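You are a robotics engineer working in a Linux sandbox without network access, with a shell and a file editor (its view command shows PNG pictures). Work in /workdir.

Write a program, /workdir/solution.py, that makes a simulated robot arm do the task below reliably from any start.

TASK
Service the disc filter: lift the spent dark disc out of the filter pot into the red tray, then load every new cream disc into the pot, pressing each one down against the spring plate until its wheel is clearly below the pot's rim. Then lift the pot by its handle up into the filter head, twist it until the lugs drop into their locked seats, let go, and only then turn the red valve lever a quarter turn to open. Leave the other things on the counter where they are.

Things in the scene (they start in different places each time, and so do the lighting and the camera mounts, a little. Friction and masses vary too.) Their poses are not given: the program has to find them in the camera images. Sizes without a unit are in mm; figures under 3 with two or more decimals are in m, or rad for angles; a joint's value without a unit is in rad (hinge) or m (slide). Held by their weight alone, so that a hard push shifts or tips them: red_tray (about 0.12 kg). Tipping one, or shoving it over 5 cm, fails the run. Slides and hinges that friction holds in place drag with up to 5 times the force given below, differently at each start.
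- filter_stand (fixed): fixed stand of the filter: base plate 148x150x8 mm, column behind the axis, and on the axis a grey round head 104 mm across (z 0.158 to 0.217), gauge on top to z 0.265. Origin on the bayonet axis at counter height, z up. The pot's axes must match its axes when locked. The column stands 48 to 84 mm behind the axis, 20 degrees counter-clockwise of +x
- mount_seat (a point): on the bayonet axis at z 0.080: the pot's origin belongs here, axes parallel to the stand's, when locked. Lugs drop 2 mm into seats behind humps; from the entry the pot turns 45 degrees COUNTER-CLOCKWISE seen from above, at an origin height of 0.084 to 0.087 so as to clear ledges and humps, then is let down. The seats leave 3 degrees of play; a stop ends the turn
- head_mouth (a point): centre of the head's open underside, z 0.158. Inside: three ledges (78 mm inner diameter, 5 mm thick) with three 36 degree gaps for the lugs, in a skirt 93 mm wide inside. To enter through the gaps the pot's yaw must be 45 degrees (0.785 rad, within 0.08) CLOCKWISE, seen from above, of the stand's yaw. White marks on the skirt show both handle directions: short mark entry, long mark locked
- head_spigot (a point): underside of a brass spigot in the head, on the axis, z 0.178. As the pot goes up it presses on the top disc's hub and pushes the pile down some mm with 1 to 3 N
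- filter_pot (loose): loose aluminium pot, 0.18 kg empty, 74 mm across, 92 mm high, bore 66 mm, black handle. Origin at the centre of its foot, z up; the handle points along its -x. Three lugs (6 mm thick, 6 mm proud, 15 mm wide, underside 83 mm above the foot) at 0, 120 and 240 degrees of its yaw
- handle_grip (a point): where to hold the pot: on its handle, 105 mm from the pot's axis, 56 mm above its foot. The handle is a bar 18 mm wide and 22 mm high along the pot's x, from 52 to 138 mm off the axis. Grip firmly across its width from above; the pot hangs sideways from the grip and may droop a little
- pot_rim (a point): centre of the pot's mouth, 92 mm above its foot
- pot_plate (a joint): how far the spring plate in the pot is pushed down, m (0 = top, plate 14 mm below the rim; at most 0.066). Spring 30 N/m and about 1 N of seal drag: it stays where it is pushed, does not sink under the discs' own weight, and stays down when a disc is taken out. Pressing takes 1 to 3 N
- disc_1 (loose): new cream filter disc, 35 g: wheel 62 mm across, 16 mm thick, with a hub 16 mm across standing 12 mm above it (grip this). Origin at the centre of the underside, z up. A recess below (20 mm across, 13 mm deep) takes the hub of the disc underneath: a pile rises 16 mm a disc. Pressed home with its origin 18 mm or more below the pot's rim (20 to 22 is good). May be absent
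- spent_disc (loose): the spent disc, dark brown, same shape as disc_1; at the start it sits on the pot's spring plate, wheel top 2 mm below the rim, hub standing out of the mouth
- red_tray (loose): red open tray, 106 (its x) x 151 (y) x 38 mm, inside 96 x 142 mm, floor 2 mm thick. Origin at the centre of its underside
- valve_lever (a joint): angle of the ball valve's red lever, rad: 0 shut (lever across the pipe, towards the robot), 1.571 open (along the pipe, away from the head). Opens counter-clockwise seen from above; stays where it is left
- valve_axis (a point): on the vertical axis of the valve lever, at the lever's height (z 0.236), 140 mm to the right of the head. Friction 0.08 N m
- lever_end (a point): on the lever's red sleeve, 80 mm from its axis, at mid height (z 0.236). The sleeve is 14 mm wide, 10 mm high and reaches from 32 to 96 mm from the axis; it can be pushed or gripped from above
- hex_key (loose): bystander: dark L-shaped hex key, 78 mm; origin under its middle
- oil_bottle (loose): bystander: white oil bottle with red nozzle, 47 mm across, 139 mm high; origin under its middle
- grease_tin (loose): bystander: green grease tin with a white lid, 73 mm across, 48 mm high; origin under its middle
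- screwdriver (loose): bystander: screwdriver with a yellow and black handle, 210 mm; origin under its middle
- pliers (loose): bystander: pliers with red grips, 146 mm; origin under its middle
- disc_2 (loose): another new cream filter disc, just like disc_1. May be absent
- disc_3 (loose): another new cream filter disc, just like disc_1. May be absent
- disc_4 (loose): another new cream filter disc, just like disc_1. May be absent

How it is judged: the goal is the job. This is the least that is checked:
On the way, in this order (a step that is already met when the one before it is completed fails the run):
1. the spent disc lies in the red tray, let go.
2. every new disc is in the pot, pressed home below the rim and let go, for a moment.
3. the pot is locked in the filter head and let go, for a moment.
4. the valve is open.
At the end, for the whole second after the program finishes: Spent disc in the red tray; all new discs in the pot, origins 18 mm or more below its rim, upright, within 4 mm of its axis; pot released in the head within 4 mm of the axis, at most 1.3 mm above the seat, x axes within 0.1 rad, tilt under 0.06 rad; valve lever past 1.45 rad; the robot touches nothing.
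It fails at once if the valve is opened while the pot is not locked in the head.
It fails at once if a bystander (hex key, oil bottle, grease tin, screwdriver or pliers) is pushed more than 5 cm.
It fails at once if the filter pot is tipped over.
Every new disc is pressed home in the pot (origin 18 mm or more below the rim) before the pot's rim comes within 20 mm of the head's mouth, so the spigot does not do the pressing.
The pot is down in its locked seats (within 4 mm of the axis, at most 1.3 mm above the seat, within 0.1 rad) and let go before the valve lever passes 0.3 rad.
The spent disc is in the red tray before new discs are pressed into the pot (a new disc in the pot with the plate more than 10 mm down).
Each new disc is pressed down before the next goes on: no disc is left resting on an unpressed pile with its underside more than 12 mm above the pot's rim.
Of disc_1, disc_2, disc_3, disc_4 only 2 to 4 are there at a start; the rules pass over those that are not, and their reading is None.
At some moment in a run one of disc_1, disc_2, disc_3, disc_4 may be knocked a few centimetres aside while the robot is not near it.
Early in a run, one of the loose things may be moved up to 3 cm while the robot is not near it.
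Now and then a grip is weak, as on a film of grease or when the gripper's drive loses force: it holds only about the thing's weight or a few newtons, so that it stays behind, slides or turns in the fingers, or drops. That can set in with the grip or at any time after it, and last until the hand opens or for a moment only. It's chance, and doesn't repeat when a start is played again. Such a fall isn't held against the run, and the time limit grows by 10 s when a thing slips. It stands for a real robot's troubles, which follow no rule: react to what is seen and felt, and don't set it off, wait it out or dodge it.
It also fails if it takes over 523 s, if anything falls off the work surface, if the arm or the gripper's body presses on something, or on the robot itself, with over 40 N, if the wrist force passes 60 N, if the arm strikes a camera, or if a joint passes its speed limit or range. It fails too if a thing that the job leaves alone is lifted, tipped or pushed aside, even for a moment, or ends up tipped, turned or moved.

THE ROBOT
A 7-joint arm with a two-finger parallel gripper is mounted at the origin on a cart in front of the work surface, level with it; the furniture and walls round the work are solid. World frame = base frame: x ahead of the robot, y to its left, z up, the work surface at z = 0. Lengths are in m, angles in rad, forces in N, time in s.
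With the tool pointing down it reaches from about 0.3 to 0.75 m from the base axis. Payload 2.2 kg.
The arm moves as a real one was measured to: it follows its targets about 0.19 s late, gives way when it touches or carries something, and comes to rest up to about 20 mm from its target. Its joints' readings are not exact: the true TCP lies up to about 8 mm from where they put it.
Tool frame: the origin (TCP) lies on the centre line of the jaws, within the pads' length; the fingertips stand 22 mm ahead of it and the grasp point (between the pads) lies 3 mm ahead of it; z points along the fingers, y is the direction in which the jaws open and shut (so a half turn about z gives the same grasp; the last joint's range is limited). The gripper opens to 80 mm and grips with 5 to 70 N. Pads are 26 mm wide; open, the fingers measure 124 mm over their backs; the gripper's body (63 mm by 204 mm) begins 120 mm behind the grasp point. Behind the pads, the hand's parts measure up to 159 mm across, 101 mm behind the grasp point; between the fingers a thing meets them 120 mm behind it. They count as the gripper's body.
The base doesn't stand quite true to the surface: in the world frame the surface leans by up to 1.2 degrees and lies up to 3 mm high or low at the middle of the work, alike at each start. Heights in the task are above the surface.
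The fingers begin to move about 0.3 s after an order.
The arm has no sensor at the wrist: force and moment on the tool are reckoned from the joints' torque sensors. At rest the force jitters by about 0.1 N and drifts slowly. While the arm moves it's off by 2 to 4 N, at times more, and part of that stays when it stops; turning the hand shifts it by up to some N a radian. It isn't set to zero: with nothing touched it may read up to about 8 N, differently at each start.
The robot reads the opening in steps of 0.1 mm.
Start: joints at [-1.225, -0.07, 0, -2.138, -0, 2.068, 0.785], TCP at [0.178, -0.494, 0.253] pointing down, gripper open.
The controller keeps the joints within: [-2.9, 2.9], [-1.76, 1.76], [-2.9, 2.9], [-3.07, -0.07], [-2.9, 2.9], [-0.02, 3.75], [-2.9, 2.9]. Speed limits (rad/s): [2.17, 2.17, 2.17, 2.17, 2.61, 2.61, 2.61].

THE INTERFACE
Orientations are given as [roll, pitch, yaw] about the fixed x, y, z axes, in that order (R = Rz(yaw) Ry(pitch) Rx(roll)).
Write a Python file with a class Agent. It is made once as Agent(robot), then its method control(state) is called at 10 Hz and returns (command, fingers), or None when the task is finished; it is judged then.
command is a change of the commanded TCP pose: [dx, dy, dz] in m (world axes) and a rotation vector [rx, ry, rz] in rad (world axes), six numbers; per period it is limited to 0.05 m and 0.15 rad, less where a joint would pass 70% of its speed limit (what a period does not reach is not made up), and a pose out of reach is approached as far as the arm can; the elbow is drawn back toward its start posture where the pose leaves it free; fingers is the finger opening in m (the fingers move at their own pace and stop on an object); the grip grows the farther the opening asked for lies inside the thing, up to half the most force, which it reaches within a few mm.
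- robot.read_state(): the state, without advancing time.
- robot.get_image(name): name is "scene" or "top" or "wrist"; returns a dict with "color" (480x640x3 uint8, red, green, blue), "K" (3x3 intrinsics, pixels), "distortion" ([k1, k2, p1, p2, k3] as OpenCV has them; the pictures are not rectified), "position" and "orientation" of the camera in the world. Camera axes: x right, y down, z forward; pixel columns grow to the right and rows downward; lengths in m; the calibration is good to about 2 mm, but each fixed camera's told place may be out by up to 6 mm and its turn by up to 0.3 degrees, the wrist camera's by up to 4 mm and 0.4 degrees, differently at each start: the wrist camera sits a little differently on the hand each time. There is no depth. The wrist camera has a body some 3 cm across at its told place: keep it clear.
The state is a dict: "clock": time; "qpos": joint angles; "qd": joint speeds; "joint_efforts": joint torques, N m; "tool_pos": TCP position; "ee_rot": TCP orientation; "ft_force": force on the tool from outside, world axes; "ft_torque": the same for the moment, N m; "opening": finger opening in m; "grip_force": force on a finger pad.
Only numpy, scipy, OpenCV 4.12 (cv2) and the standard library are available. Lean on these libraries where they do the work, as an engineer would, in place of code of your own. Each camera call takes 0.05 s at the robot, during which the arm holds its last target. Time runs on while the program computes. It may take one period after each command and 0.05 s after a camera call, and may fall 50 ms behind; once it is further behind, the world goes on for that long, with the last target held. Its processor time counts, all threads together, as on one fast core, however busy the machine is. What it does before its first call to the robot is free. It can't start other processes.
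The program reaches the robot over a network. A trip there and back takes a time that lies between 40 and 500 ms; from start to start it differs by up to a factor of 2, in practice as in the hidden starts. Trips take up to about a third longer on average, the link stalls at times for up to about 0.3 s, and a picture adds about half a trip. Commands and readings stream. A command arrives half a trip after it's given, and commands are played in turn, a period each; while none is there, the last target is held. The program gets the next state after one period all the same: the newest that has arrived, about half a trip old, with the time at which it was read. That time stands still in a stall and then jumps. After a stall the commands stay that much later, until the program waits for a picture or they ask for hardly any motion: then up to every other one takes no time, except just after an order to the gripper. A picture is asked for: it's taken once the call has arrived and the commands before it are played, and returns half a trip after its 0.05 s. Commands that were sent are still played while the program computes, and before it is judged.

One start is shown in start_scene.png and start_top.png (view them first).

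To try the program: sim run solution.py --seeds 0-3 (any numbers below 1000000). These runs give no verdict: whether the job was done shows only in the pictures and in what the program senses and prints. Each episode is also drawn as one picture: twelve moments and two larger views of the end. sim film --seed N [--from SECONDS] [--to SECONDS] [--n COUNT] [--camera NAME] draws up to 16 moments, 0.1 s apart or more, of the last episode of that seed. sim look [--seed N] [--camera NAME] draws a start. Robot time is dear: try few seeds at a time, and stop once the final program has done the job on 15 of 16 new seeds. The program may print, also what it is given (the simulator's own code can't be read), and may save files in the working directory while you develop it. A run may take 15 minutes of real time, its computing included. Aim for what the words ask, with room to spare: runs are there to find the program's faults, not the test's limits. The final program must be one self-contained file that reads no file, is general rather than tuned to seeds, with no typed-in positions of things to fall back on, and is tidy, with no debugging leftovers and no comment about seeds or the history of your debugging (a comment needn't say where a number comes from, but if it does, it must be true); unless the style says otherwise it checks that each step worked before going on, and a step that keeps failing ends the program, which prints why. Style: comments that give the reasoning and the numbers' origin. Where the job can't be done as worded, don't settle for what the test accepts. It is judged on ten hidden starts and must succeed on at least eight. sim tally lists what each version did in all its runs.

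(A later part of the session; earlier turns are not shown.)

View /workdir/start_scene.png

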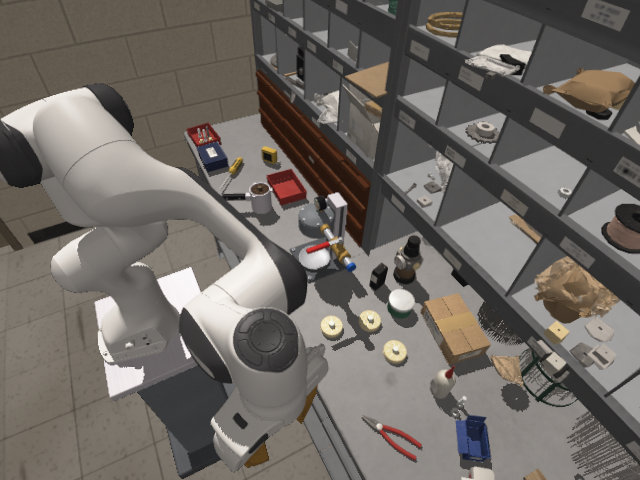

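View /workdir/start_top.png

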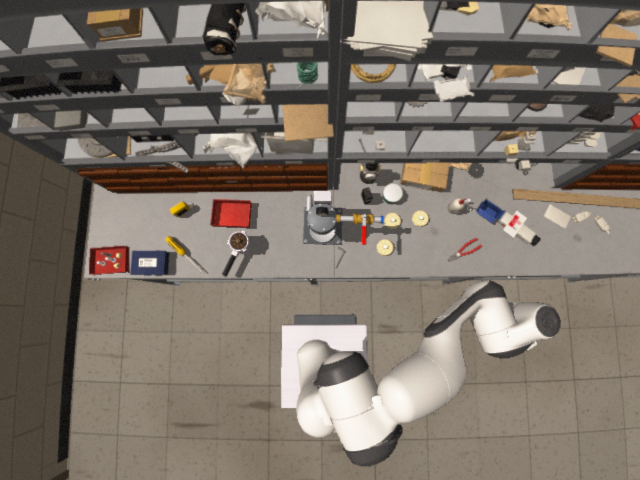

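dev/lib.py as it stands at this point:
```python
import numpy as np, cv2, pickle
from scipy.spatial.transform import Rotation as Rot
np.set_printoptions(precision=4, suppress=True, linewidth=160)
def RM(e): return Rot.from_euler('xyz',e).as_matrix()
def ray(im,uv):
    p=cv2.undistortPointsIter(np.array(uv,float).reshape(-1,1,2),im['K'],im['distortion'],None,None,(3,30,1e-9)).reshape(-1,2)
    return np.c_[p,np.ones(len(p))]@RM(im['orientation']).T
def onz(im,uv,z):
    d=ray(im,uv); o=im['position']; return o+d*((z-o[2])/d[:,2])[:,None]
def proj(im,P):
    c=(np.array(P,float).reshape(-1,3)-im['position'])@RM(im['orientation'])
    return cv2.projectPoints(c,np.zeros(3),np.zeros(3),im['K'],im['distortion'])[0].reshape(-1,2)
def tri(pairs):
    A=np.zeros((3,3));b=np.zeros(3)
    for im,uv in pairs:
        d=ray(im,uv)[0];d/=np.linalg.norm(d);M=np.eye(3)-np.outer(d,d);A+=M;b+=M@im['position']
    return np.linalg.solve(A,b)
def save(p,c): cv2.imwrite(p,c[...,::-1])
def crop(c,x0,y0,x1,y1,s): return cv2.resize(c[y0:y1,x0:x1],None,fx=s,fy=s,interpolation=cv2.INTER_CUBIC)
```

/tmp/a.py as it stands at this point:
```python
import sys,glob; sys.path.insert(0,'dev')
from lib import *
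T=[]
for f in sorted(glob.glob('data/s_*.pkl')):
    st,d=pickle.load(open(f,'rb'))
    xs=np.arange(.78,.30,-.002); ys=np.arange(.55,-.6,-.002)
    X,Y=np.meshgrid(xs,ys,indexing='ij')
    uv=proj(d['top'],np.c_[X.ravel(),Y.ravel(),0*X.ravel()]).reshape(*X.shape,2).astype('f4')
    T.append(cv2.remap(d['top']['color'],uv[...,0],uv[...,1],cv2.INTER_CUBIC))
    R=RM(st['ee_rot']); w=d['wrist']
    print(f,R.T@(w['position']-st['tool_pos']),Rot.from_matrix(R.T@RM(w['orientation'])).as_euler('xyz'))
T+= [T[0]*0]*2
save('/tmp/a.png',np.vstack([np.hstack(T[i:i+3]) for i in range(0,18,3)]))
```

```bash
cd /workdir; cat > dev/p1.py <<'E'
import numpy as np, pickle, os
from scipy.spatial.transform import Rotation as Rot
def down(yaw,pitch=0): return Rot.from_euler('xyz',[np.pi,pitch,yaw])
class Agent:
    def __init__(s, robot):
        s.r=robot; s.g=s.run(); s.log=[]; s.ims=[]; s.f=.08
        s.p=np.array([0.178,-0.494,0.253]); s.R=down(-1.225); s.tag=''
    def control(s, st):
        s.st=st
        try: c=next(s.g)
        except StopIteration:
            pickle.dump((s.log,s.ims),open('/workdir/data/p1.pkl','wb')); return None
        s.log.append((st,s.p.copy(),s.R.as_rotvec(),s.tag))
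        return c,s.f
    def step(s,p,R):
        c=np.r_[p-s.p,(R*s.R.inv()).as_rotvec()]; s.p=np.array(p); s.R=R; return c
    def go(s,p,R,v=.25,w=.9):
        p0,R0=s.p.copy(),s.R; rv=(R*R0.inv()).as_rotvec(); p=np.array(p,float)
        n=int(np.ceil(max(np.linalg.norm(p-p0)/v,np.linalg.norm(rv)/w,.2)*15))
        for i in range(1,n+1):
            u=i/n; u=u*u*(3-2*u)
            yield s.step(p0+u*(p-p0),Rot.from_rotvec(u*rv)*R0)
    def wait(s,n):
        for i in range(n): yield np.zeros(6)
    def shot(s,tag,n='wrist'):
        yield from s.wait(8)
        im=s.r.get_image(n); s.ims.append((tag,im,s.r.read_state()))
        yield np.zeros(6)
    def run(s):
        yield from s.shot('start')
        s.f=0.0; yield from s.wait(8); yield from s.shot('closed')
        s.f=0.03
        yield from s.go([.35,-.38,.33],down(.5))
        yield from s.shot('30mm'); s.f=.08
        yield from s.go([.46,-.36,.16],down(1.57)); yield from s.shot('discs')
        yield from s.go([.46,-.38,.06],down(1.57)); yield from s.shot('discs2')
        yield from s.go([.40,-.3,.33],down(2.3))
        yield from s.go([.42,-.1,.33],down(np.pi)); yield from s.shot('valve')
        yield from s.go([.47,.04,.33],down(np.pi)); yield from s.shot('head')
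        yield from s.go([.42,.04,.26],down(np.pi,.4)); yield from s.shot('head2')
        yield from s.go([.40,.10,.20],down(np.pi-.6,.4)); yield from s.shot('head3')
        yield from s.go([.45,.32,.22],down(np.pi)); yield from s.shot('pot')
        yield from s.go([.47,.32,.15],down(np.pi)); yield from s.shot('pot2')
        yield from s.shot('top','top')
        for ax in range(3):
            s.tag='ramp%d'%ax
            for sg in (1,-1,-1,1):
                for i in range(20):
                    yield s.step(s.p+sg*.0006*np.eye(3)[ax],s.R)
                yield from s.wait(8)
E
time sim run dev/p1.py --seeds 0
cat > /tmp/a.py <<'E'
import sys,glob; sys.path.insert(0,'dev')
from lib import *
log,ims=pickle.load(open('data/p1.pkl','rb'))
T=[i[1]['color'] for i in ims]; T+=[T[0]*0]*3
save('/tmp/a.png',np.vstack([np.hstack(T[i:i+3]) for i in range(0,12,3)]))
for k,(st,p,rv,tag) in enumerate(log):
    if k%3==0: print(k,'%.2f'%st['clock'],tag,p,((st['tool_pos']-p)*1e3).round(1),(Rot.from_euler('xyz',st['ee_rot'])*Rot.from_rotvec(rv).inv()).as_rotvec().round(3),st['ft_force'].round(1),st['opening'])
E
python3 /tmp/a.py
```

View /tmp/a.png

```text
seed 0: ran (68.76 s)
  peaks (forces smoothed over 0.04 s; joint_speed as a share of its limit): {'wrist_N': 1.5, 'joint_speed': 0.57}
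seed 0 drawn, picture: /workdir/pics/film_18_0.png
1 run
0 0.00  [ 0.178 -0.494  0.253] [-0.8  2.3 -5.6] [ 0.011  0.004 -0.   ] [ 2.4  2.9 -4.7] 0.080478
3 0.10  [ 0.178 -0.494  0.253] [-0.8  2.3 -5.6] [0.011 0.004 0.   ] [ 2.5  2.7 -4.6] 0.080478
6 0.38  [ 0.178 -0.494  0.253] [-0.9  2.3 -5.6] [ 0.011  0.004 -0.   ] [ 2.4  2.6 -4.5] 0.080478
9 1.35  [ 0.178 -0.494  0.253] [-0.8  2.3 -5.6] [0.011 0.004 0.   ] [ 2.6  2.4 -4.5] 0.079968
12 1.68  [ 0.178 -0.494  0.253] [-0.8  2.3 -5.6] [0.011 0.004 0.   ] [ 2.4  2.9 -4.7] 0.079968
15 1.97  [ 0.178 -0.494  0.253] [-0.9  2.3 -5.6] [ 0.011  0.004 -0.   ] [ 2.6  2.7 -4.7] 0.079968
18 2.25  [ 0.178 -0.494  0.253] [-0.9  2.3 -5.6] [ 0.011  0.004 -0.   ] [ 2.4  2.9 -4.8] 0.06997199999999999
21 2.53  [ 0.178 -0.494  0.253] [-0.9  2.3 -5.6] [0.011 0.004 0.   ] [ 2.3  2.8 -4.6] 0.04182
24 2.83  [ 0.178 -0.494  0.253] [-0.9  2.3 -5.6] [ 0.011  0.004 -0.   ] [ 2.7  2.7 -4.7] 0.011832
27 3.89  [ 0.1803 -0.4924  0.254 ] [-3.2  0.7 -6.6] [ 0.011  0.004 -0.024] [ 2.6  2.8 -4.9] 0.000408
30 4.18  [ 0.1916 -0.485   0.2591] [-14.4  -6.7 -11.7] [ 0.011  0.005 -0.136] [ 2.6  2.7 -4.9] 0.000408
33 4.49  [ 0.21   -0.4728  0.2673] [-32.6 -18.8 -20. ] [ 0.01   0.006 -0.32 ] [ 2.4  2.7 -4.6] 0.000408
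36 4.79  [ 0.2335 -0.4572  0.2778] [-48.7 -31.7 -30.4] [ 0.01   0.007 -0.49 ] [-1.   2.4 -5.7] 0.025296
39 5.08  [ 0.2596 -0.4399  0.2895] [-57.8 -41.6 -38.6] [ 0.006  0.006 -0.604] [-1.1  2.2 -5.8] 0.029988
42 5.35  [ 0.286  -0.4224  0.3014] [-65.2 -46.4 -41.7] [ 0.003  0.007 -0.682] [-2.2  3.  -5.9] 0.029988
45 5.68  [ 0.3106 -0.4061  0.3124] [-62.8 -43.  -40.9] [ 0.     0.008 -0.652] [-3.6  0.4 -6.4] 0.029988
48 5.97  [ 0.331  -0.3926  0.3215] [-57.9 -39.4 -38.4] [-0.003  0.009 -0.599] [-4.5  0.5 -5.2] 0.029988
51 6.28  [ 0.3449 -0.3834  0.3277] [-46.5 -31.8 -33.1] [-0.004  0.01  -0.481] [-5.3  0.2 -6.7] 0.029988
54 6.58  [ 0.35 -0.38  0.33] [-28.9 -20.  -24.9] [-0.005  0.011 -0.3  ] [-6.6 -0.7 -5.9] 0.029988
57 6.88  [ 0.35 -0.38  0.33] [-12.9  -8.7 -16.6] [-0.006  0.01  -0.132] [-7.4 -1.  -6.7] 0.029988
60 7.19  [ 0.35 -0.38  0.33] [ -3.6  -1.8 -11.5] [-0.006  0.009 -0.032] [-6.7 -2.  -5.8] 0.029988
63 7.48  [ 0.35 -0.38  0.33] [ -2.   -0.6 -10.8] [-0.006  0.009 -0.015] [-5.9 -3.1 -6.8] 0.029988
66 8.48  [ 0.3581 -0.3785  0.3174] [-9.6 -1.4  1.8] [-0.006  0.008 -0.092] [-5.3 -2.7 -6.5] 0.029988
69 8.76  [ 0.3785 -0.3748  0.2859] [-30.   -5.1  33.3] [-0.006  0.008 -0.29 ] [-5.3 -2.6 -6.5] 0.029988
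72 9.07  [ 0.405 -0.37   0.245] [-54.2  -7.8  72.8] [-0.005  0.009 -0.511] [-7.2 -4.7 -4.9] 0.034068
75 9.39  [ 0.4315 -0.3652  0.2041] [-65.4  -7.1  92.1] [ 0.003  0.019 -0.61 ] [-6.4 -3.  -4.4] 0.06477
78 9.68  [ 0.4519 -0.3615  0.1726] [-61.8  -6.4  85.2] [ 0.008  0.019 -0.582] [-5.9 -6.7 -4. ] 0.07986599999999999
81 9.98  [ 0.46 -0.36  0.16] [-43.9  -2.3  56.3] [ 0.014  0.016 -0.408] [-5.4 -7.9 -4. ] 0.079968
84 10.26  [ 0.46 -0.36  0.16] [-23.5   4.1  21.5] [ 0.02   0.012 -0.2  ] [-4.1 -8.3 -4.5] 0.079968
87 10.59  [ 0.46 -0.36  0.16] [-10.1   8.3  -4.7] [ 0.022  0.012 -0.046] [-3.2 -7.  -4.2] 0.079968
90 10.88  [ 0.46 -0.36  0.16] [-6.8  7.9 -6.7] [ 0.022  0.011 -0.021] [-3.8 -7.1 -3.4] 0.079968
93 11.89  [ 0.46   -0.3679  0.1206] [-6.  15.9 33.1] [ 0.02   0.011 -0.017] [-3.4 -7.6 -5.6] 0.079968
96 12.19  [ 0.46   -0.3789  0.0655] [-6.1 26.9 88.2] [ 0.02   0.011 -0.017] [-3.5 -7.3 -5.6] 0.079968
99 12.49  [ 0.46 -0.38  0.06] [-4.6 23.8 82.1] [ 0.017  0.008 -0.017] [-1.3 -6.4 -2.3] 0.079968
102 12.78  [ 0.46 -0.38  0.06] [-4.6 12.8 26.3] [ 0.021  0.007 -0.019] [-1.  -6.4 -4.1] 0.079968
105 13.06  [ 0.46 -0.38  0.06] [-7.5  9.6 -9.7] [ 0.027  0.013 -0.019] [-1.3 -8.4 -4.6] 0.079968
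108 14.08  [ 0.4579 -0.3773  0.0693] [ -2.3   4.3 -16.8] [ 0.02   0.009 -0.042] [-3.8 -8.  -5.6] 0.079968
111 14.38  [ 0.4487 -0.3649  0.1109] [  7.   -8.  -58.5] [ 0.019  0.01  -0.154] [-3.9 -7.9 -5.5] 0.079968
114 14.66  [ 0.435  -0.3466  0.1726] [  21.2  -26.5 -119.6] [ 0.017  0.011 -0.312] [-3.7 -8.1 -6.8] 0.079968
117 14.97  [ 0.4202 -0.3269  0.2393] [  38.4  -47.1 -162. ] [ 0.009  0.001 -0.413] [-2.1 -8.3 -7.6] 0.079968
120 15.28  [ 0.4076 -0.3101  0.2959] [  42.   -50.5 -157.7] [ 0.005  0.004 -0.413] [-0.1 -9.5 -7.6] 0.079968
123 15.55  [ 0.4005 -0.3007  0.3276] [  34.8  -43.3 -128.5] [-0.     0.008 -0.343] [ -0.2 -10.3  -8.1] 0.079968
126 15.87  [ 0.401  -0.2903  0.33  ] [ 14.7 -33.9 -65.1] [-0.008  0.013 -0.214] [ 0.3 -8.1 -6.4] 0.079968
129 16.18  [ 0.4052 -0.2481  0.33  ] [ -2.9 -59.1 -21.5] [-0.013  0.012 -0.27 ] [ 1.9 -8.8 -7. ] 0.079968
132 16.40  [ 0.411 -0.19   0.33 ] [ -11.5 -112.3  -10.1] [-0.016  0.009 -0.477] [ 0.1 -9.8 -6.1] 0.079968
135 16.74  [ 0.4165 -0.1351  0.33  ] [  -9.1 -144.5   -9.6] [-0.01   0.015 -0.589] [ 1.6 -9.6 -6.1] 0.079968
138 17.07  [ 0.4197 -0.1025  0.33  ] [  -3.  -118.4   -8.1] [-0.007  0.017 -0.491] [ 3.9 -8.8 -4.5] 0.079968
141 17.36  [ 0.42 -0.1   0.33] [  1.9 -62.1  -7.2] [-0.008  0.016 -0.266] [ 4.4 -9.2 -6. ] 0.079968
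144 17.68  [ 0.42 -0.1   0.33] [  4.5 -14.9  -7.4] [-0.01   0.014 -0.07 ] [ 4.1 -7.1 -6.7] 0.079968
147 17.93  [ 0.42 -0.1   0.33] [ 4.4 -3.5 -7.6] [-0.011  0.014 -0.019] [ 5.4 -5.9 -6. ] 0.079968
150 18.96  [ 0.4263 -0.0823  0.33  ] [ -2.1 -19.2  -7.8] [-0.001  0.012 -0.011] [ 6.  -7.1 -5.3] 0.079968
153 19.26  [ 0.4491 -0.0184  0.33  ] [-24.9 -83.2  -7.8] [-0.001  0.012 -0.011] [ 6.  -6.9 -5.4] 0.079968
156 19.52  [0.4683 0.0352 0.33  ] [ -43.4 -133.8   -7.8] [-0.     0.012 -0.004] [ 6.3 -7.4 -5. ] 0.079968
159 19.85  [0.47 0.04 0.33] [-35.3 -88.1  -8.4] [-0.006  0.014  0.013] [ 4.8 -7.8 -6. ] 0.079968
162 20.12  [0.47 0.04 0.33] [-19.5 -27.1  -7.6] [-0.015  0.013  0.018] [ 5.2 -5.5 -4.9] 0.079968
165 20.46  [0.47 0.04 0.33] [-8.5 -2.5 -9. ] [-0.01   0.017  0.015] [ 5.6 -7.7 -6. ] 0.079968
168 21.43  [0.4601 0.04   0.3161] [ 2.4 -0.7  5.5] [0.004 0.096 0.011] [ 6.1 -6.9 -5.7] 0.079968
171 21.68  [0.4299 0.04   0.2739] [32.6 -0.7 47.8] [0.002 0.338 0.011] [ 5.9 -7.1 -5.9] 0.079968
174 22.00  [0.42 0.04 0.26] [47.   0.2 59.1] [0.005 0.394 0.012] [ 5.2 -5.7 -3.4] 0.079968
177 22.32  [0.42 0.04 0.26] [36.2  1.1 19.4] [-0.01   0.204  0.015] [ 8.  -5.3 -4.1] 0.079968
180 22.63  [0.42 0.04 0.26] [ 2.2 -1.4 -9.7] [-0.021  0.062  0.013] [ 6.1 -5.8 -4.6] 0.079968
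183 23.60  [0.4195 0.0414 0.2586] [-2.6 -4.  -7.5] [-0.011  0.037  0.022] [ 6.5 -5.5 -4.3] 0.079968
186 23.91  [0.414 0.058 0.242] [  3.  -20.7   9.1] [-0.008  0.038  0.188] [ 6.7 -5.8 -4.3] 0.079968
189 24.06  [0.406 0.082 0.218] [ 11.  -44.6  33. ] [-0.003  0.039  0.427] [ 6.5 -5.8 -4.4] 0.079968
192 24.52  [0.4005 0.0986 0.2014] [ 12.3 -48.8  42.4] [0.016 0.035 0.513] [ 4.5 -5.8 -3.1] 0.079968
195 24.80  [0.4 0.1 0.2] [  7.1 -37.2  34.5] [0.02  0.032 0.417] [ 4.8 -6.4 -1.8] 0.079968
198 25.09  [0.4 0.1 0.2] [ -3.9 -14.4  11.6] [0.01  0.03  0.197] [ 4.9 -7.6 -3.2] 0.079968
201 25.41  [0.4 0.1 0.2] [-10.1  -1.8  -6.8] [0.004 0.02  0.036] [ 4.5 -8.2 -2.4] 0.079968
204 26.52  [0.4028 0.1122 0.2011] [ -9.1 -15.7  -9.6] [-0.007 -0.006 -0.029] [ 2.1 -8.5 -1.9] 0.079968
207 26.83  [0.4146 0.1641 0.2058] [-20.9 -67.7 -14.3] [-0.037 -0.097 -0.169] [ 2.2 -8.7 -1.9] 0.079968
210 27.12  [0.4303 0.2334 0.2121] [ -35.5 -133.8  -19.6] [-0.073 -0.22  -0.344] [  2.7 -10.2  -4.2] 0.079968
213 27.44  [0.4441 0.294  0.2176] [ -44.4 -170.   -22.4] [-0.086 -0.301 -0.467] [ 3.8 -9.6 -3.2] 0.079968
216 27.74  [0.45 0.32 0.22] [ -42.9 -157.4  -17.8] [-0.088 -0.287 -0.418] [  3.1 -10.1  -5. ] 0.079968
219 28.02  [0.45 0.32 0.22] [-29.3 -96.7  -9. ] [-0.061 -0.189 -0.25 ] [ 4.6 -8.  -4.3] 0.079968
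222 28.35  [0.45 0.32 0.22] [-12.3 -31.8  -5.9] [-0.026 -0.068 -0.079] [ 6.8 -7.2 -4.7] 0.079968
225 28.42  [0.45 0.32 0.22] [ -9.4 -22.8  -6.2] [-0.021 -0.05  -0.056] [ 5.6 -6.7 -4.8] 0.079968
228 29.82  [0.463  0.32   0.1746] [-13.6  -5.   36.3] [-0.012 -0.011 -0.011] [ 5.9 -5.4 -5.4] 0.079968
231 30.11  [0.47 0.32 0.15] [-20.5  -5.1  60.9] [-0.012 -0.011 -0.011] [ 5.9 -5.8 -5.5] 0.079968
234 30.42  [0.47 0.32 0.15] [-17.8  -5.6  43.5] [-0.013  0.004 -0.013] [ 6.4 -6.2 -2.9] 0.079968
237 30.70  [0.47 0.32 0.15] [-9.3 -4.6 -1.1] [-0.005  0.027 -0.019] [ 6.2 -5.3 -3.9] 0.079968
240 31.77  [0.47 0.32 0.15] [-6.8 -4.1 -8.7] [-0.01   0.022 -0.015] [ 5.5 -5.8 -3.5] 0.079968
243 32.08  [0.47 0.32 0.15] [-6.8 -4.2 -8.7] [-0.01   0.022 -0.016] [ 5.6 -5.8 -3.6] 0.079968
246 32.39  [0.47 0.32 0.15] [-6.7 -4.3 -8.7] [-0.011  0.022 -0.015] [ 5.5 -5.5 -3.4] 0.079968
249 33.42 ramp0 [0.4706 0.32   0.15  ] [-6.3 -5.3 -9. ] [-0.017  0.018 -0.013] [ 4.9 -5.4 -3. ] 0.079968
252 33.73 ramp0 [0.4724 0.32   0.15  ] [-8.1 -5.4 -9. ] [-0.017  0.018 -0.013] [ 4.7 -5.3 -3.3] 0.079968
255 34.03 ramp0 [0.4742 0.32   0.15  ] [-9.7 -5.6 -9. ] [-0.017  0.017 -0.013] [ 4.4 -5.5 -3.5] 0.079968
258 34.33 ramp0 [0.476 0.32  0.15 ] [-10.   -6.1  -8.2] [-0.018  0.015 -0.012] [ 4.7 -5.5 -4.3] 0.079968
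261 34.64 ramp0 [0.4778 0.32   0.15  ] [-10.1  -6.7  -7.4] [-0.018  0.012 -0.012] [ 4.9 -5.7 -3.9] 0.079968
264 34.93 ramp0 [0.4796 0.32   0.15  ] [-10.3  -7.2  -6.5] [-0.019  0.009 -0.011] [ 5.1 -5.6 -4.5] 0.079968
267 35.24 ramp0 [0.4814 0.32   0.15  ] [-10.6  -7.6  -5.7] [-0.019  0.007 -0.011] [ 4.8 -5.6 -4.9] 0.079968
270 35.49 ramp0 [0.482 0.32  0.15 ] [-9.6 -7.8 -5.6] [-0.019  0.006 -0.01 ] [ 4.7 -6.2 -5.4] 0.079968
273 35.84 ramp0 [0.482 0.32  0.15 ] [-7.2 -7.8 -5.8] [-0.019  0.004 -0.01 ] [ 3.4 -6.6 -4.7] 0.079968
276 36.13 ramp0 [0.482 0.32  0.15 ] [-5.5 -7.7 -5.9] [-0.019  0.003 -0.01 ] [ 3.8 -6.7 -3.7] 0.079968
279 36.43 ramp0 [0.4802 0.32   0.15  ] [-3.6 -7.5 -6. ] [-0.019  0.003 -0.01 ] [ 4.1 -6.6 -3.8] 0.079968
282 36.75 ramp0 [0.4784 0.32   0.15  ] [-1.7 -7.5 -6. ] [-0.019  0.003 -0.01 ] [ 3.9 -6.7 -3.8] 0.079968
285 37.04 ramp0 [0.4766 0.32   0.15  ] [-0.2 -7.1 -6. ] [-0.019  0.003 -0.009] [ 4.6 -6.7 -4.4] 0.079968
288 37.30 ramp0 [0.4748 0.32   0.15  ] [ 1.1 -6.3 -6. ] [-0.019  0.003 -0.008] [ 5.3 -7.6 -3.8] 0.079968
291 37.64 ramp0 [0.473 0.32  0.15 ] [ 2.2 -5.4 -6. ] [-0.018  0.004 -0.007] [ 6.1 -8.3 -3.9] 0.079968
294 37.95 ramp0 [0.4712 0.32   0.15  ] [ 3.5 -4.5 -6. ] [-0.018  0.004 -0.006] [ 6.1 -8.  -3.6] 0.079968
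297 38.23 ramp0 [0.47 0.32 0.15] [ 4.1 -3.8 -6.1] [-0.018  0.004 -0.005] [ 6.6 -8.9 -3.9] 0.079968
300 38.55 ramp0 [0.47 0.32 0.15] [ 3.2 -3.1 -6.4] [-0.018  0.005 -0.004] [ 7.4 -8.1 -4. ] 0.079968
303 38.83 ramp0 [0.47 0.32 0.15] [ 1.9 -2.9 -7.3] [-0.019  0.006 -0.003] [ 7.6 -7.6 -4.5] 0.079968
306 39.15 ramp0 [0.4688 0.32   0.15  ] [ 2.8 -2.9 -7.5] [-0.02   0.007 -0.003] [ 7.6 -6.9 -4.4] 0.079968
309 39.42 ramp0 [0.467 0.32  0.15 ] [ 4.7 -3.  -7.5] [-0.02   0.007 -0.003] [ 7.6 -7.1 -4.4] 0.079968
312 39.69 ramp0 [0.4652 0.32   0.15  ] [ 6.4 -2.9 -7.6] [-0.02   0.007 -0.003] [ 7.6 -7.  -4.2] 0.079968
315 40.05 ramp0 [0.4634 0.32   0.15  ] [ 6.6 -2.5 -8.5] [-0.021  0.009 -0.001] [ 7.8 -6.1 -4.5] 0.079968
318 40.34 ramp0 [0.4616 0.32   0.15  ] [ 7.  -2.3 -9.4] [-0.022  0.011 -0.   ] [ 7.7 -6.5 -4.5] 0.079968
321 40.65 ramp0 [0.4598 0.32   0.15  ] [  7.2  -2.2 -10.1] [-0.023  0.012  0.001] [ 7.7 -5.  -3.8] 0.079968
324 40.94 ramp0 [0.458 0.32  0.15 ] [ 7.2 -2.2 -9.9] [-0.023  0.013  0.003] [ 6.8 -4.6 -4.2] 0.079968
327 41.24 ramp0 [0.458 0.32  0.15 ] [ 5.2 -2.4 -9.8] [-0.024  0.014  0.004] [ 7.8 -4.4 -4.9] 0.079968
330 41.55 ramp0 [0.458 0.32  0.15 ] [ 3.2 -2.7 -9.7] [-0.024  0.015  0.005] [ 7.6 -3.8 -5.3] 0.079968
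333 41.81 ramp0 [0.4586 0.32   0.15  ] [ 1.6 -2.8 -9.5] [-0.024  0.016  0.006] [ 7.5 -3.8 -5.8] 0.079968
336 42.13 ramp0 [0.4604 0.32   0.15  ] [-0.2 -2.9 -9.5] [-0.025  0.016  0.006] [ 7.8 -4.1 -5.8] 0.079968
339 42.39 ramp0 [0.4622 0.32   0.15  ] [-2.1 -2.9 -9.6] [-0.025  0.016  0.006] [ 7.7 -3.9 -5.7] 0.079968
342 42.73 ramp0 [0.464 0.32  0.15 ] [-3.4 -3.6 -9.5] [-0.025  0.016  0.004] [ 7.3 -3.8 -5.8] 0.079968
345 43.05 ramp0 [0.4658 0.32   0.15  ] [-4.5 -4.4 -9.5] [-0.025  0.015  0.003] [ 6.8 -3.7 -5.5] 0.079968
348 43.34 ramp0 [0.4676 0.32   0.15  ] [-5.7 -5.  -9.5] [-0.025  0.015  0.001] [ 6.2 -3.5 -5.5] 0.079968
351 43.65 ramp0 [0.4694 0.32   0.15  ] [-6.9 -5.7 -9.5] [-0.025  0.014 -0.001] [ 5.5 -3.1 -5.5] 0.079968
354 43.88 ramp0 [0.47 0.32 0.15] [-7.  -6.2 -9.4] [-0.025  0.014 -0.002] [ 5.4 -3.4 -5.6] 0.079968
357 44.24 ramp0 [0.47 0.32 0.15] [-6.1 -6.7 -9. ] [-0.024  0.012 -0.003] [ 5.1 -4.2 -5.8] 0.079968
360 44.53 ramp0 [0.47 0.32 0.15] [-5.  -6.8 -8.3] [-0.023  0.011 -0.004] [ 4.7 -4.2 -6.5] 0.079968
363 44.82 ramp1 [0.47   0.3218 0.15  ] [-5.  -8.6 -8.3] [-0.023  0.011 -0.004] [ 4.6 -4.6 -6.2] 0.079968
366 45.14 ramp1 [0.47   0.3236 0.15  ] [ -5.  -10.4  -8.3] [-0.023  0.011 -0.004] [ 4.4 -4.5 -6.5] 0.079968
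369 45.44 ramp1 [0.47   0.3254 0.15  ] [ -4.8 -12.   -8. ] [-0.023  0.01  -0.004] [ 4.4 -4.9 -6.7] 0.079968
372 45.75 ramp1 [0.47   0.3272 0.15  ] [ -4.6 -12.6  -7.4] [-0.022  0.009 -0.003] [ 4.6 -5.3 -6.5] 0.079968
375 46.02 ramp1 [0.47  0.329 0.15 ] [ -4.8 -13.1  -6.8] [-0.021  0.008 -0.001] [ 5.1 -5.5 -6.7] 0.079968
378 46.34 ramp1 [0.47   0.3308 0.15  ] [ -4.9 -13.3  -6.2] [-0.02   0.007  0.001] [ 5.  -6.1 -6.6] 0.079968
381 46.64 ramp1 [0.47  0.332 0.15 ] [ -5.  -13.   -5.6] [-0.019  0.006  0.003] [ 5.4 -7.  -6.2] 0.079968
384 46.94 ramp1 [0.47  0.332 0.15 ] [ -4.9 -11.2  -5.7] [-0.019  0.005  0.005] [ 5.7 -7.  -6. ] 0.079968
387 47.23 ramp1 [0.47  0.332 0.15 ] [-4.6 -9.5 -5.7] [-0.018  0.005  0.007] [ 5.4 -6.2 -5.5] 0.079968
390 47.54 ramp1 [0.47   0.3308 0.15  ] [-4.5 -7.8 -5.9] [-0.018  0.005  0.008] [ 5.2 -6.4 -5.3] 0.079968
393 47.84 ramp1 [0.47  0.329 0.15 ] [-4.5 -6.  -5.8] [-0.018  0.005  0.008] [ 5.3 -6.3 -5.3] 0.079968
396 48.15 ramp1 [0.47   0.3272 0.15  ] [-4.6 -4.2 -5.8] [-0.018  0.005  0.008] [ 5.2 -6.6 -5.1] 0.079968
399 48.43 ramp1 [0.47   0.3254 0.15  ] [-4.5 -2.4 -5.8] [-0.018  0.005  0.008] [ 5.3 -6.5 -5.3] 0.079968
402 48.71 ramp1 [0.47   0.3236 0.15  ] [-4.  -1.4 -5.8] [-0.018  0.005  0.006] [ 5.3 -5.6 -5. ] 0.079968
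405 49.04 ramp1 [0.47   0.3218 0.15  ] [-3.2 -0.7 -5.8] [-0.018  0.005  0.004] [ 5.4 -4.1 -4.8] 0.079968
408 49.32 ramp1 [0.47 0.32 0.15] [-2.6  0.2 -5.8] [-0.019  0.004  0.002] [ 4.9 -4.  -4.4] 0.079968
411 49.65 ramp1 [0.47 0.32 0.15] [-1.9 -0.9 -5.8] [-0.019  0.004 -0.   ] [ 5.2 -3.7 -5.3] 0.079968
414 49.91 ramp1 [0.47 0.32 0.15] [-1.3 -1.7 -5.8] [-0.019  0.004 -0.002] [ 5.5 -4.3 -5. ] 0.079968
417 50.23 ramp1 [0.47   0.3194 0.15  ] [-1.  -1.6 -5.8] [-0.019  0.004 -0.003] [ 5.8 -4.2 -4.8] 0.079968
420 50.52 ramp1 [0.47   0.3176 0.15  ] [-0.9  0.2 -5.8] [-0.019  0.004 -0.003] [ 5.7 -4.2 -5.2] 0.079968
423 50.73 ramp1 [0.47   0.3158 0.15  ] [-0.9  2.  -5.8] [-0.019  0.004 -0.003] [ 5.5 -4.2 -4.9] 0.079968
426 51.14 ramp1 [0.47  0.314 0.15 ] [-0.6  3.1 -5.9] [-0.02   0.004 -0.004] [ 4.9 -4.4 -5.1] 0.079968
429 51.44 ramp1 [0.47   0.3122 0.15  ] [-0.5  3.8 -6.3] [-0.02   0.005 -0.006] [ 5.6 -4.  -5.3] 0.079968
432 51.75 ramp1 [0.47   0.3104 0.15  ] [-0.4  4.2 -7. ] [-0.022  0.006 -0.008] [ 6.3 -4.2 -5.1] 0.079968
435 52.02 ramp1 [0.47   0.3086 0.15  ] [-0.2  4.6 -7.5] [-0.022  0.007 -0.008] [ 5.8 -4.6 -5.3] 0.079968
438 52.33 ramp1 [0.47  0.308 0.15 ] [ 0.1  3.5 -8.1] [-0.023  0.008 -0.008] [ 5.7 -4.7 -6.4] 0.079968
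441 52.64 ramp1 [0.47  0.308 0.15 ] [ 0.4  1.8 -8.7] [-0.024  0.009 -0.008] [ 6.  -5.5 -6.6] 0.079968
444 52.93 ramp1 [0.47  0.308 0.15 ] [ 0.7  0.3 -9.3] [-0.025  0.01  -0.008] [ 6.2 -5.2 -6.6] 0.079968
447 53.24 ramp1 [0.47   0.3098 0.15  ] [ 0.7 -1.8 -9.4] [-0.025  0.01  -0.008] [ 6.5 -4.9 -6.3] 0.079968
450 53.54 ramp1 [0.47   0.3116 0.15  ] [ 0.7 -3.6 -9.4] [-0.025  0.01  -0.008] [ 6.3 -4.8 -6.4] 0.079968
453 53.83 ramp1 [0.47   0.3134 0.15  ] [ 0.7 -5.4 -9.4] [-0.025  0.01  -0.008] [ 6.2 -4.9 -6.4] 0.079968
456 54.13 ramp1 [0.47   0.3152 0.15  ] [ 0.7 -7.2 -9.4] [-0.025  0.01  -0.008] [ 6.3 -4.9 -6.3] 0.079968
459 54.43 ramp1 [0.47  0.317 0.15 ] [ 0.7 -9.  -9.3] [-0.025  0.01  -0.008] [ 6.3 -4.7 -6.1] 0.079968
462 54.73 ramp1 [0.47   0.3188 0.15  ] [  0.6 -10.6  -9.4] [-0.025  0.01  -0.008] [ 6.4 -4.9 -6.3] 0.079968
465 55.04 ramp1 [0.47 0.32 0.15] [ -0.1 -10.7  -9.4] [-0.025  0.011 -0.005] [ 6.2 -5.5 -6.6] 0.079968
468 55.30 ramp1 [0.47 0.32 0.15] [-0.7 -9.9 -9.4] [-0.024  0.011 -0.004] [ 6.5 -5.9 -6.8] 0.079968
471 55.62 ramp1 [0.47 0.32 0.15] [-1.5 -8.7 -9.4] [-0.024  0.011 -0.001] [ 6.9 -6.3 -6.5] 0.079968
474 55.92 ramp2 [0.47   0.32   0.1512] [ -1.6  -8.5 -10.6] [-0.024  0.011 -0.001] [ 6.7 -6.6 -6.5] 0.079968
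477 56.23 ramp2 [0.47  0.32  0.153] [ -1.6  -8.4 -12.4] [-0.024  0.011 -0.001] [ 6.8 -6.8 -6.6] 0.079968
480 56.53 ramp2 [0.47   0.32   0.1548] [ -1.6  -8.4 -14.2] [-0.024  0.011 -0.001] [ 6.7 -6.6 -6.5] 0.079968
483 56.82 ramp2 [0.47   0.32   0.1566] [ -1.2  -8.1 -15.5] [-0.024  0.01  -0.001] [ 5.9 -6.7 -6.4] 0.079968
486 57.14 ramp2 [0.47   0.32   0.1584] [ -0.1  -7.4 -16.2] [-0.022  0.008 -0.001] [ 5.3 -6.7 -6.1] 0.079968
489 57.43 ramp2 [0.47   0.32   0.1602] [  0.6  -6.9 -16.6] [-0.021  0.005 -0.001] [ 5.2 -6.  -6.4] 0.079968
492 57.75 ramp2 [0.47  0.32  0.162] [  1.2  -6.5 -16.6] [-0.019  0.003 -0.001] [ 5.4 -6.4 -6.4] 0.079968
495 58.04 ramp2 [0.47  0.32  0.162] [  1.7  -6.1 -15.1] [-0.017  0.    -0.001] [ 5.4 -5.7 -7. ] 0.079968
498 58.33 ramp2 [0.47  0.32  0.162] [  2.3  -5.7 -13.6] [-0.016 -0.002 -0.001] [ 4.5 -5.8 -6.7] 0.079968
501 58.64 ramp2 [0.47   0.32   0.1614] [  2.6  -5.5 -12. ] [-0.015 -0.003 -0.001] [ 5.3 -5.7 -6.9] 0.079968
504 58.94 ramp2 [0.47   0.32   0.1596] [  2.6  -5.5 -10.2] [-0.015 -0.003 -0.001] [ 5.2 -5.4 -6.5] 0.079968
507 59.23 ramp2 [0.47   0.32   0.1578] [ 2.5 -5.5 -8.4] [-0.015 -0.003 -0.001] [ 5.1 -5.5 -6.8] 0.079968
510 59.55 ramp2 [0.47  0.32  0.156] [ 2.5 -5.5 -6.6] [-0.015 -0.003 -0.001] [ 5.2 -5.5 -6.9] 0.079968
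513 59.83 ramp2 [0.47   0.32   0.1542] [ 2.5 -5.4 -4.8] [-0.015 -0.003 -0.001] [ 5.2 -5.3 -6.7] 0.079968
516 60.13 ramp2 [0.47   0.32   0.1524] [ 2.5 -5.4 -3. ] [-0.015 -0.003 -0.001] [ 5.6 -5.6 -6.9] 0.079968
519 60.44 ramp2 [0.47   0.32   0.1506] [ 2.5 -5.5 -1.2] [-0.015 -0.003 -0.001] [ 5.4 -5.5 -6.8] 0.079968
522 60.73 ramp2 [0.47 0.32 0.15] [ 2.3 -5.6 -1.2] [-0.015 -0.002 -0.001] [ 5.8 -5.9 -6.2] 0.079968
525 61.02 ramp2 [0.47 0.32 0.15] [ 1.7 -6.  -2.9] [-0.017  0.    -0.   ] [ 7.1 -6.5 -4.6] 0.079968
528 61.35 ramp2 [0.47 0.32 0.15] [ 1.2 -6.3 -4.3] [-0.018  0.002 -0.   ] [ 7.4 -6.1 -4.2] 0.079968
531 61.61 ramp2 [0.47   0.32   0.1482] [ 1.2 -6.3 -2.6] [-0.019  0.002 -0.   ] [ 7.  -6.1 -4.3] 0.079968
534 61.92 ramp2 [0.47   0.32   0.1464] [ 1.2 -6.3 -0.8] [-0.018  0.002 -0.   ] [ 7.  -6.  -4.3] 0.079968
537 62.23 ramp2 [0.47   0.32   0.1446] [ 1.  -6.4  0.5] [-0.019  0.003 -0.   ] [ 6.9 -5.9 -4.4] 0.079968
540 62.52 ramp2 [0.47   0.32   0.1428] [ 0.4 -6.8  0.6] [-0.021  0.006 -0.001] [ 5.8 -5.9 -3.5] 0.079968
543 62.83 ramp2 [0.47  0.32  0.141] [-0.1 -7.2  0.7] [-0.022  0.008 -0.   ] [ 6.  -5.9 -4.2] 0.079968
546 63.15 ramp2 [0.47   0.32   0.1392] [-0.6 -7.5  0.9] [-0.024  0.01  -0.   ] [ 5.9 -5.8 -2.9] 0.079968
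549 63.39 ramp2 [0.47  0.32  0.138] [-0.7 -7.5  0.6] [-0.024  0.011 -0.   ] [ 6.  -5.5 -3. ] 0.079968
552 63.75 ramp2 [0.47  0.32  0.138] [-0.7 -7.5 -1.6] [-0.024  0.011 -0.   ] [ 5.5 -6.5 -3.4] 0.079968
555 64.04 ramp2 [0.47  0.32  0.138] [-0.7 -7.5 -3.2] [-0.024  0.011 -0.   ] [ 6.  -6.5 -3.4] 0.079968
558 64.31 ramp2 [0.47   0.32   0.1392] [-0.7 -7.5 -4.8] [-0.024  0.011 -0.   ] [ 5.5 -6.8 -3. ] 0.079968
561 64.64 ramp2 [0.47  0.32  0.141] [-0.7 -7.5 -6.6] [-0.024  0.011 -0.   ] [ 5.5 -6.9 -3. ] 0.079968
564 64.93 ramp2 [0.47   0.32   0.1428] [-0.7 -7.5 -8.4] [-0.024  0.011 -0.   ] [ 5.8 -6.8 -3.1] 0.079968
567 65.24 ramp2 [0.47   0.32   0.1446] [ -0.7  -7.5 -10.2] [-0.024  0.011 -0.   ] [ 5.5 -6.9 -3.3] 0.079968
570 65.54 ramp2 [0.47   0.32   0.1464] [ -0.7  -7.5 -12. ] [-0.024  0.011 -0.   ] [ 5.6 -6.7 -2.9] 0.079968
573 65.80 ramp2 [0.47   0.32   0.1482] [ -0.7  -7.5 -13.8] [-0.024  0.011 -0.   ] [ 5.5 -6.8 -2.9] 0.079968
576 66.13 ramp2 [0.47 0.32 0.15] [ -0.7  -7.5 -15.6] [-0.024  0.011 -0.   ] [ 5.4 -6.6 -3. ] 0.079968
579 66.45 ramp2 [0.47 0.32 0.15] [ -0.4  -7.3 -14.7] [-0.023  0.01  -0.   ] [ 5.6 -6.6 -3.6] 0.079968
582 66.74 ramp2 [0.47 0.32 0.15] [  0.   -6.9 -13.1] [-0.022  0.007 -0.   ] [ 5.7 -7.  -5.2] 0.079968

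real	1m4.576s
user	0m0.028s
sys	0m0.004s
```

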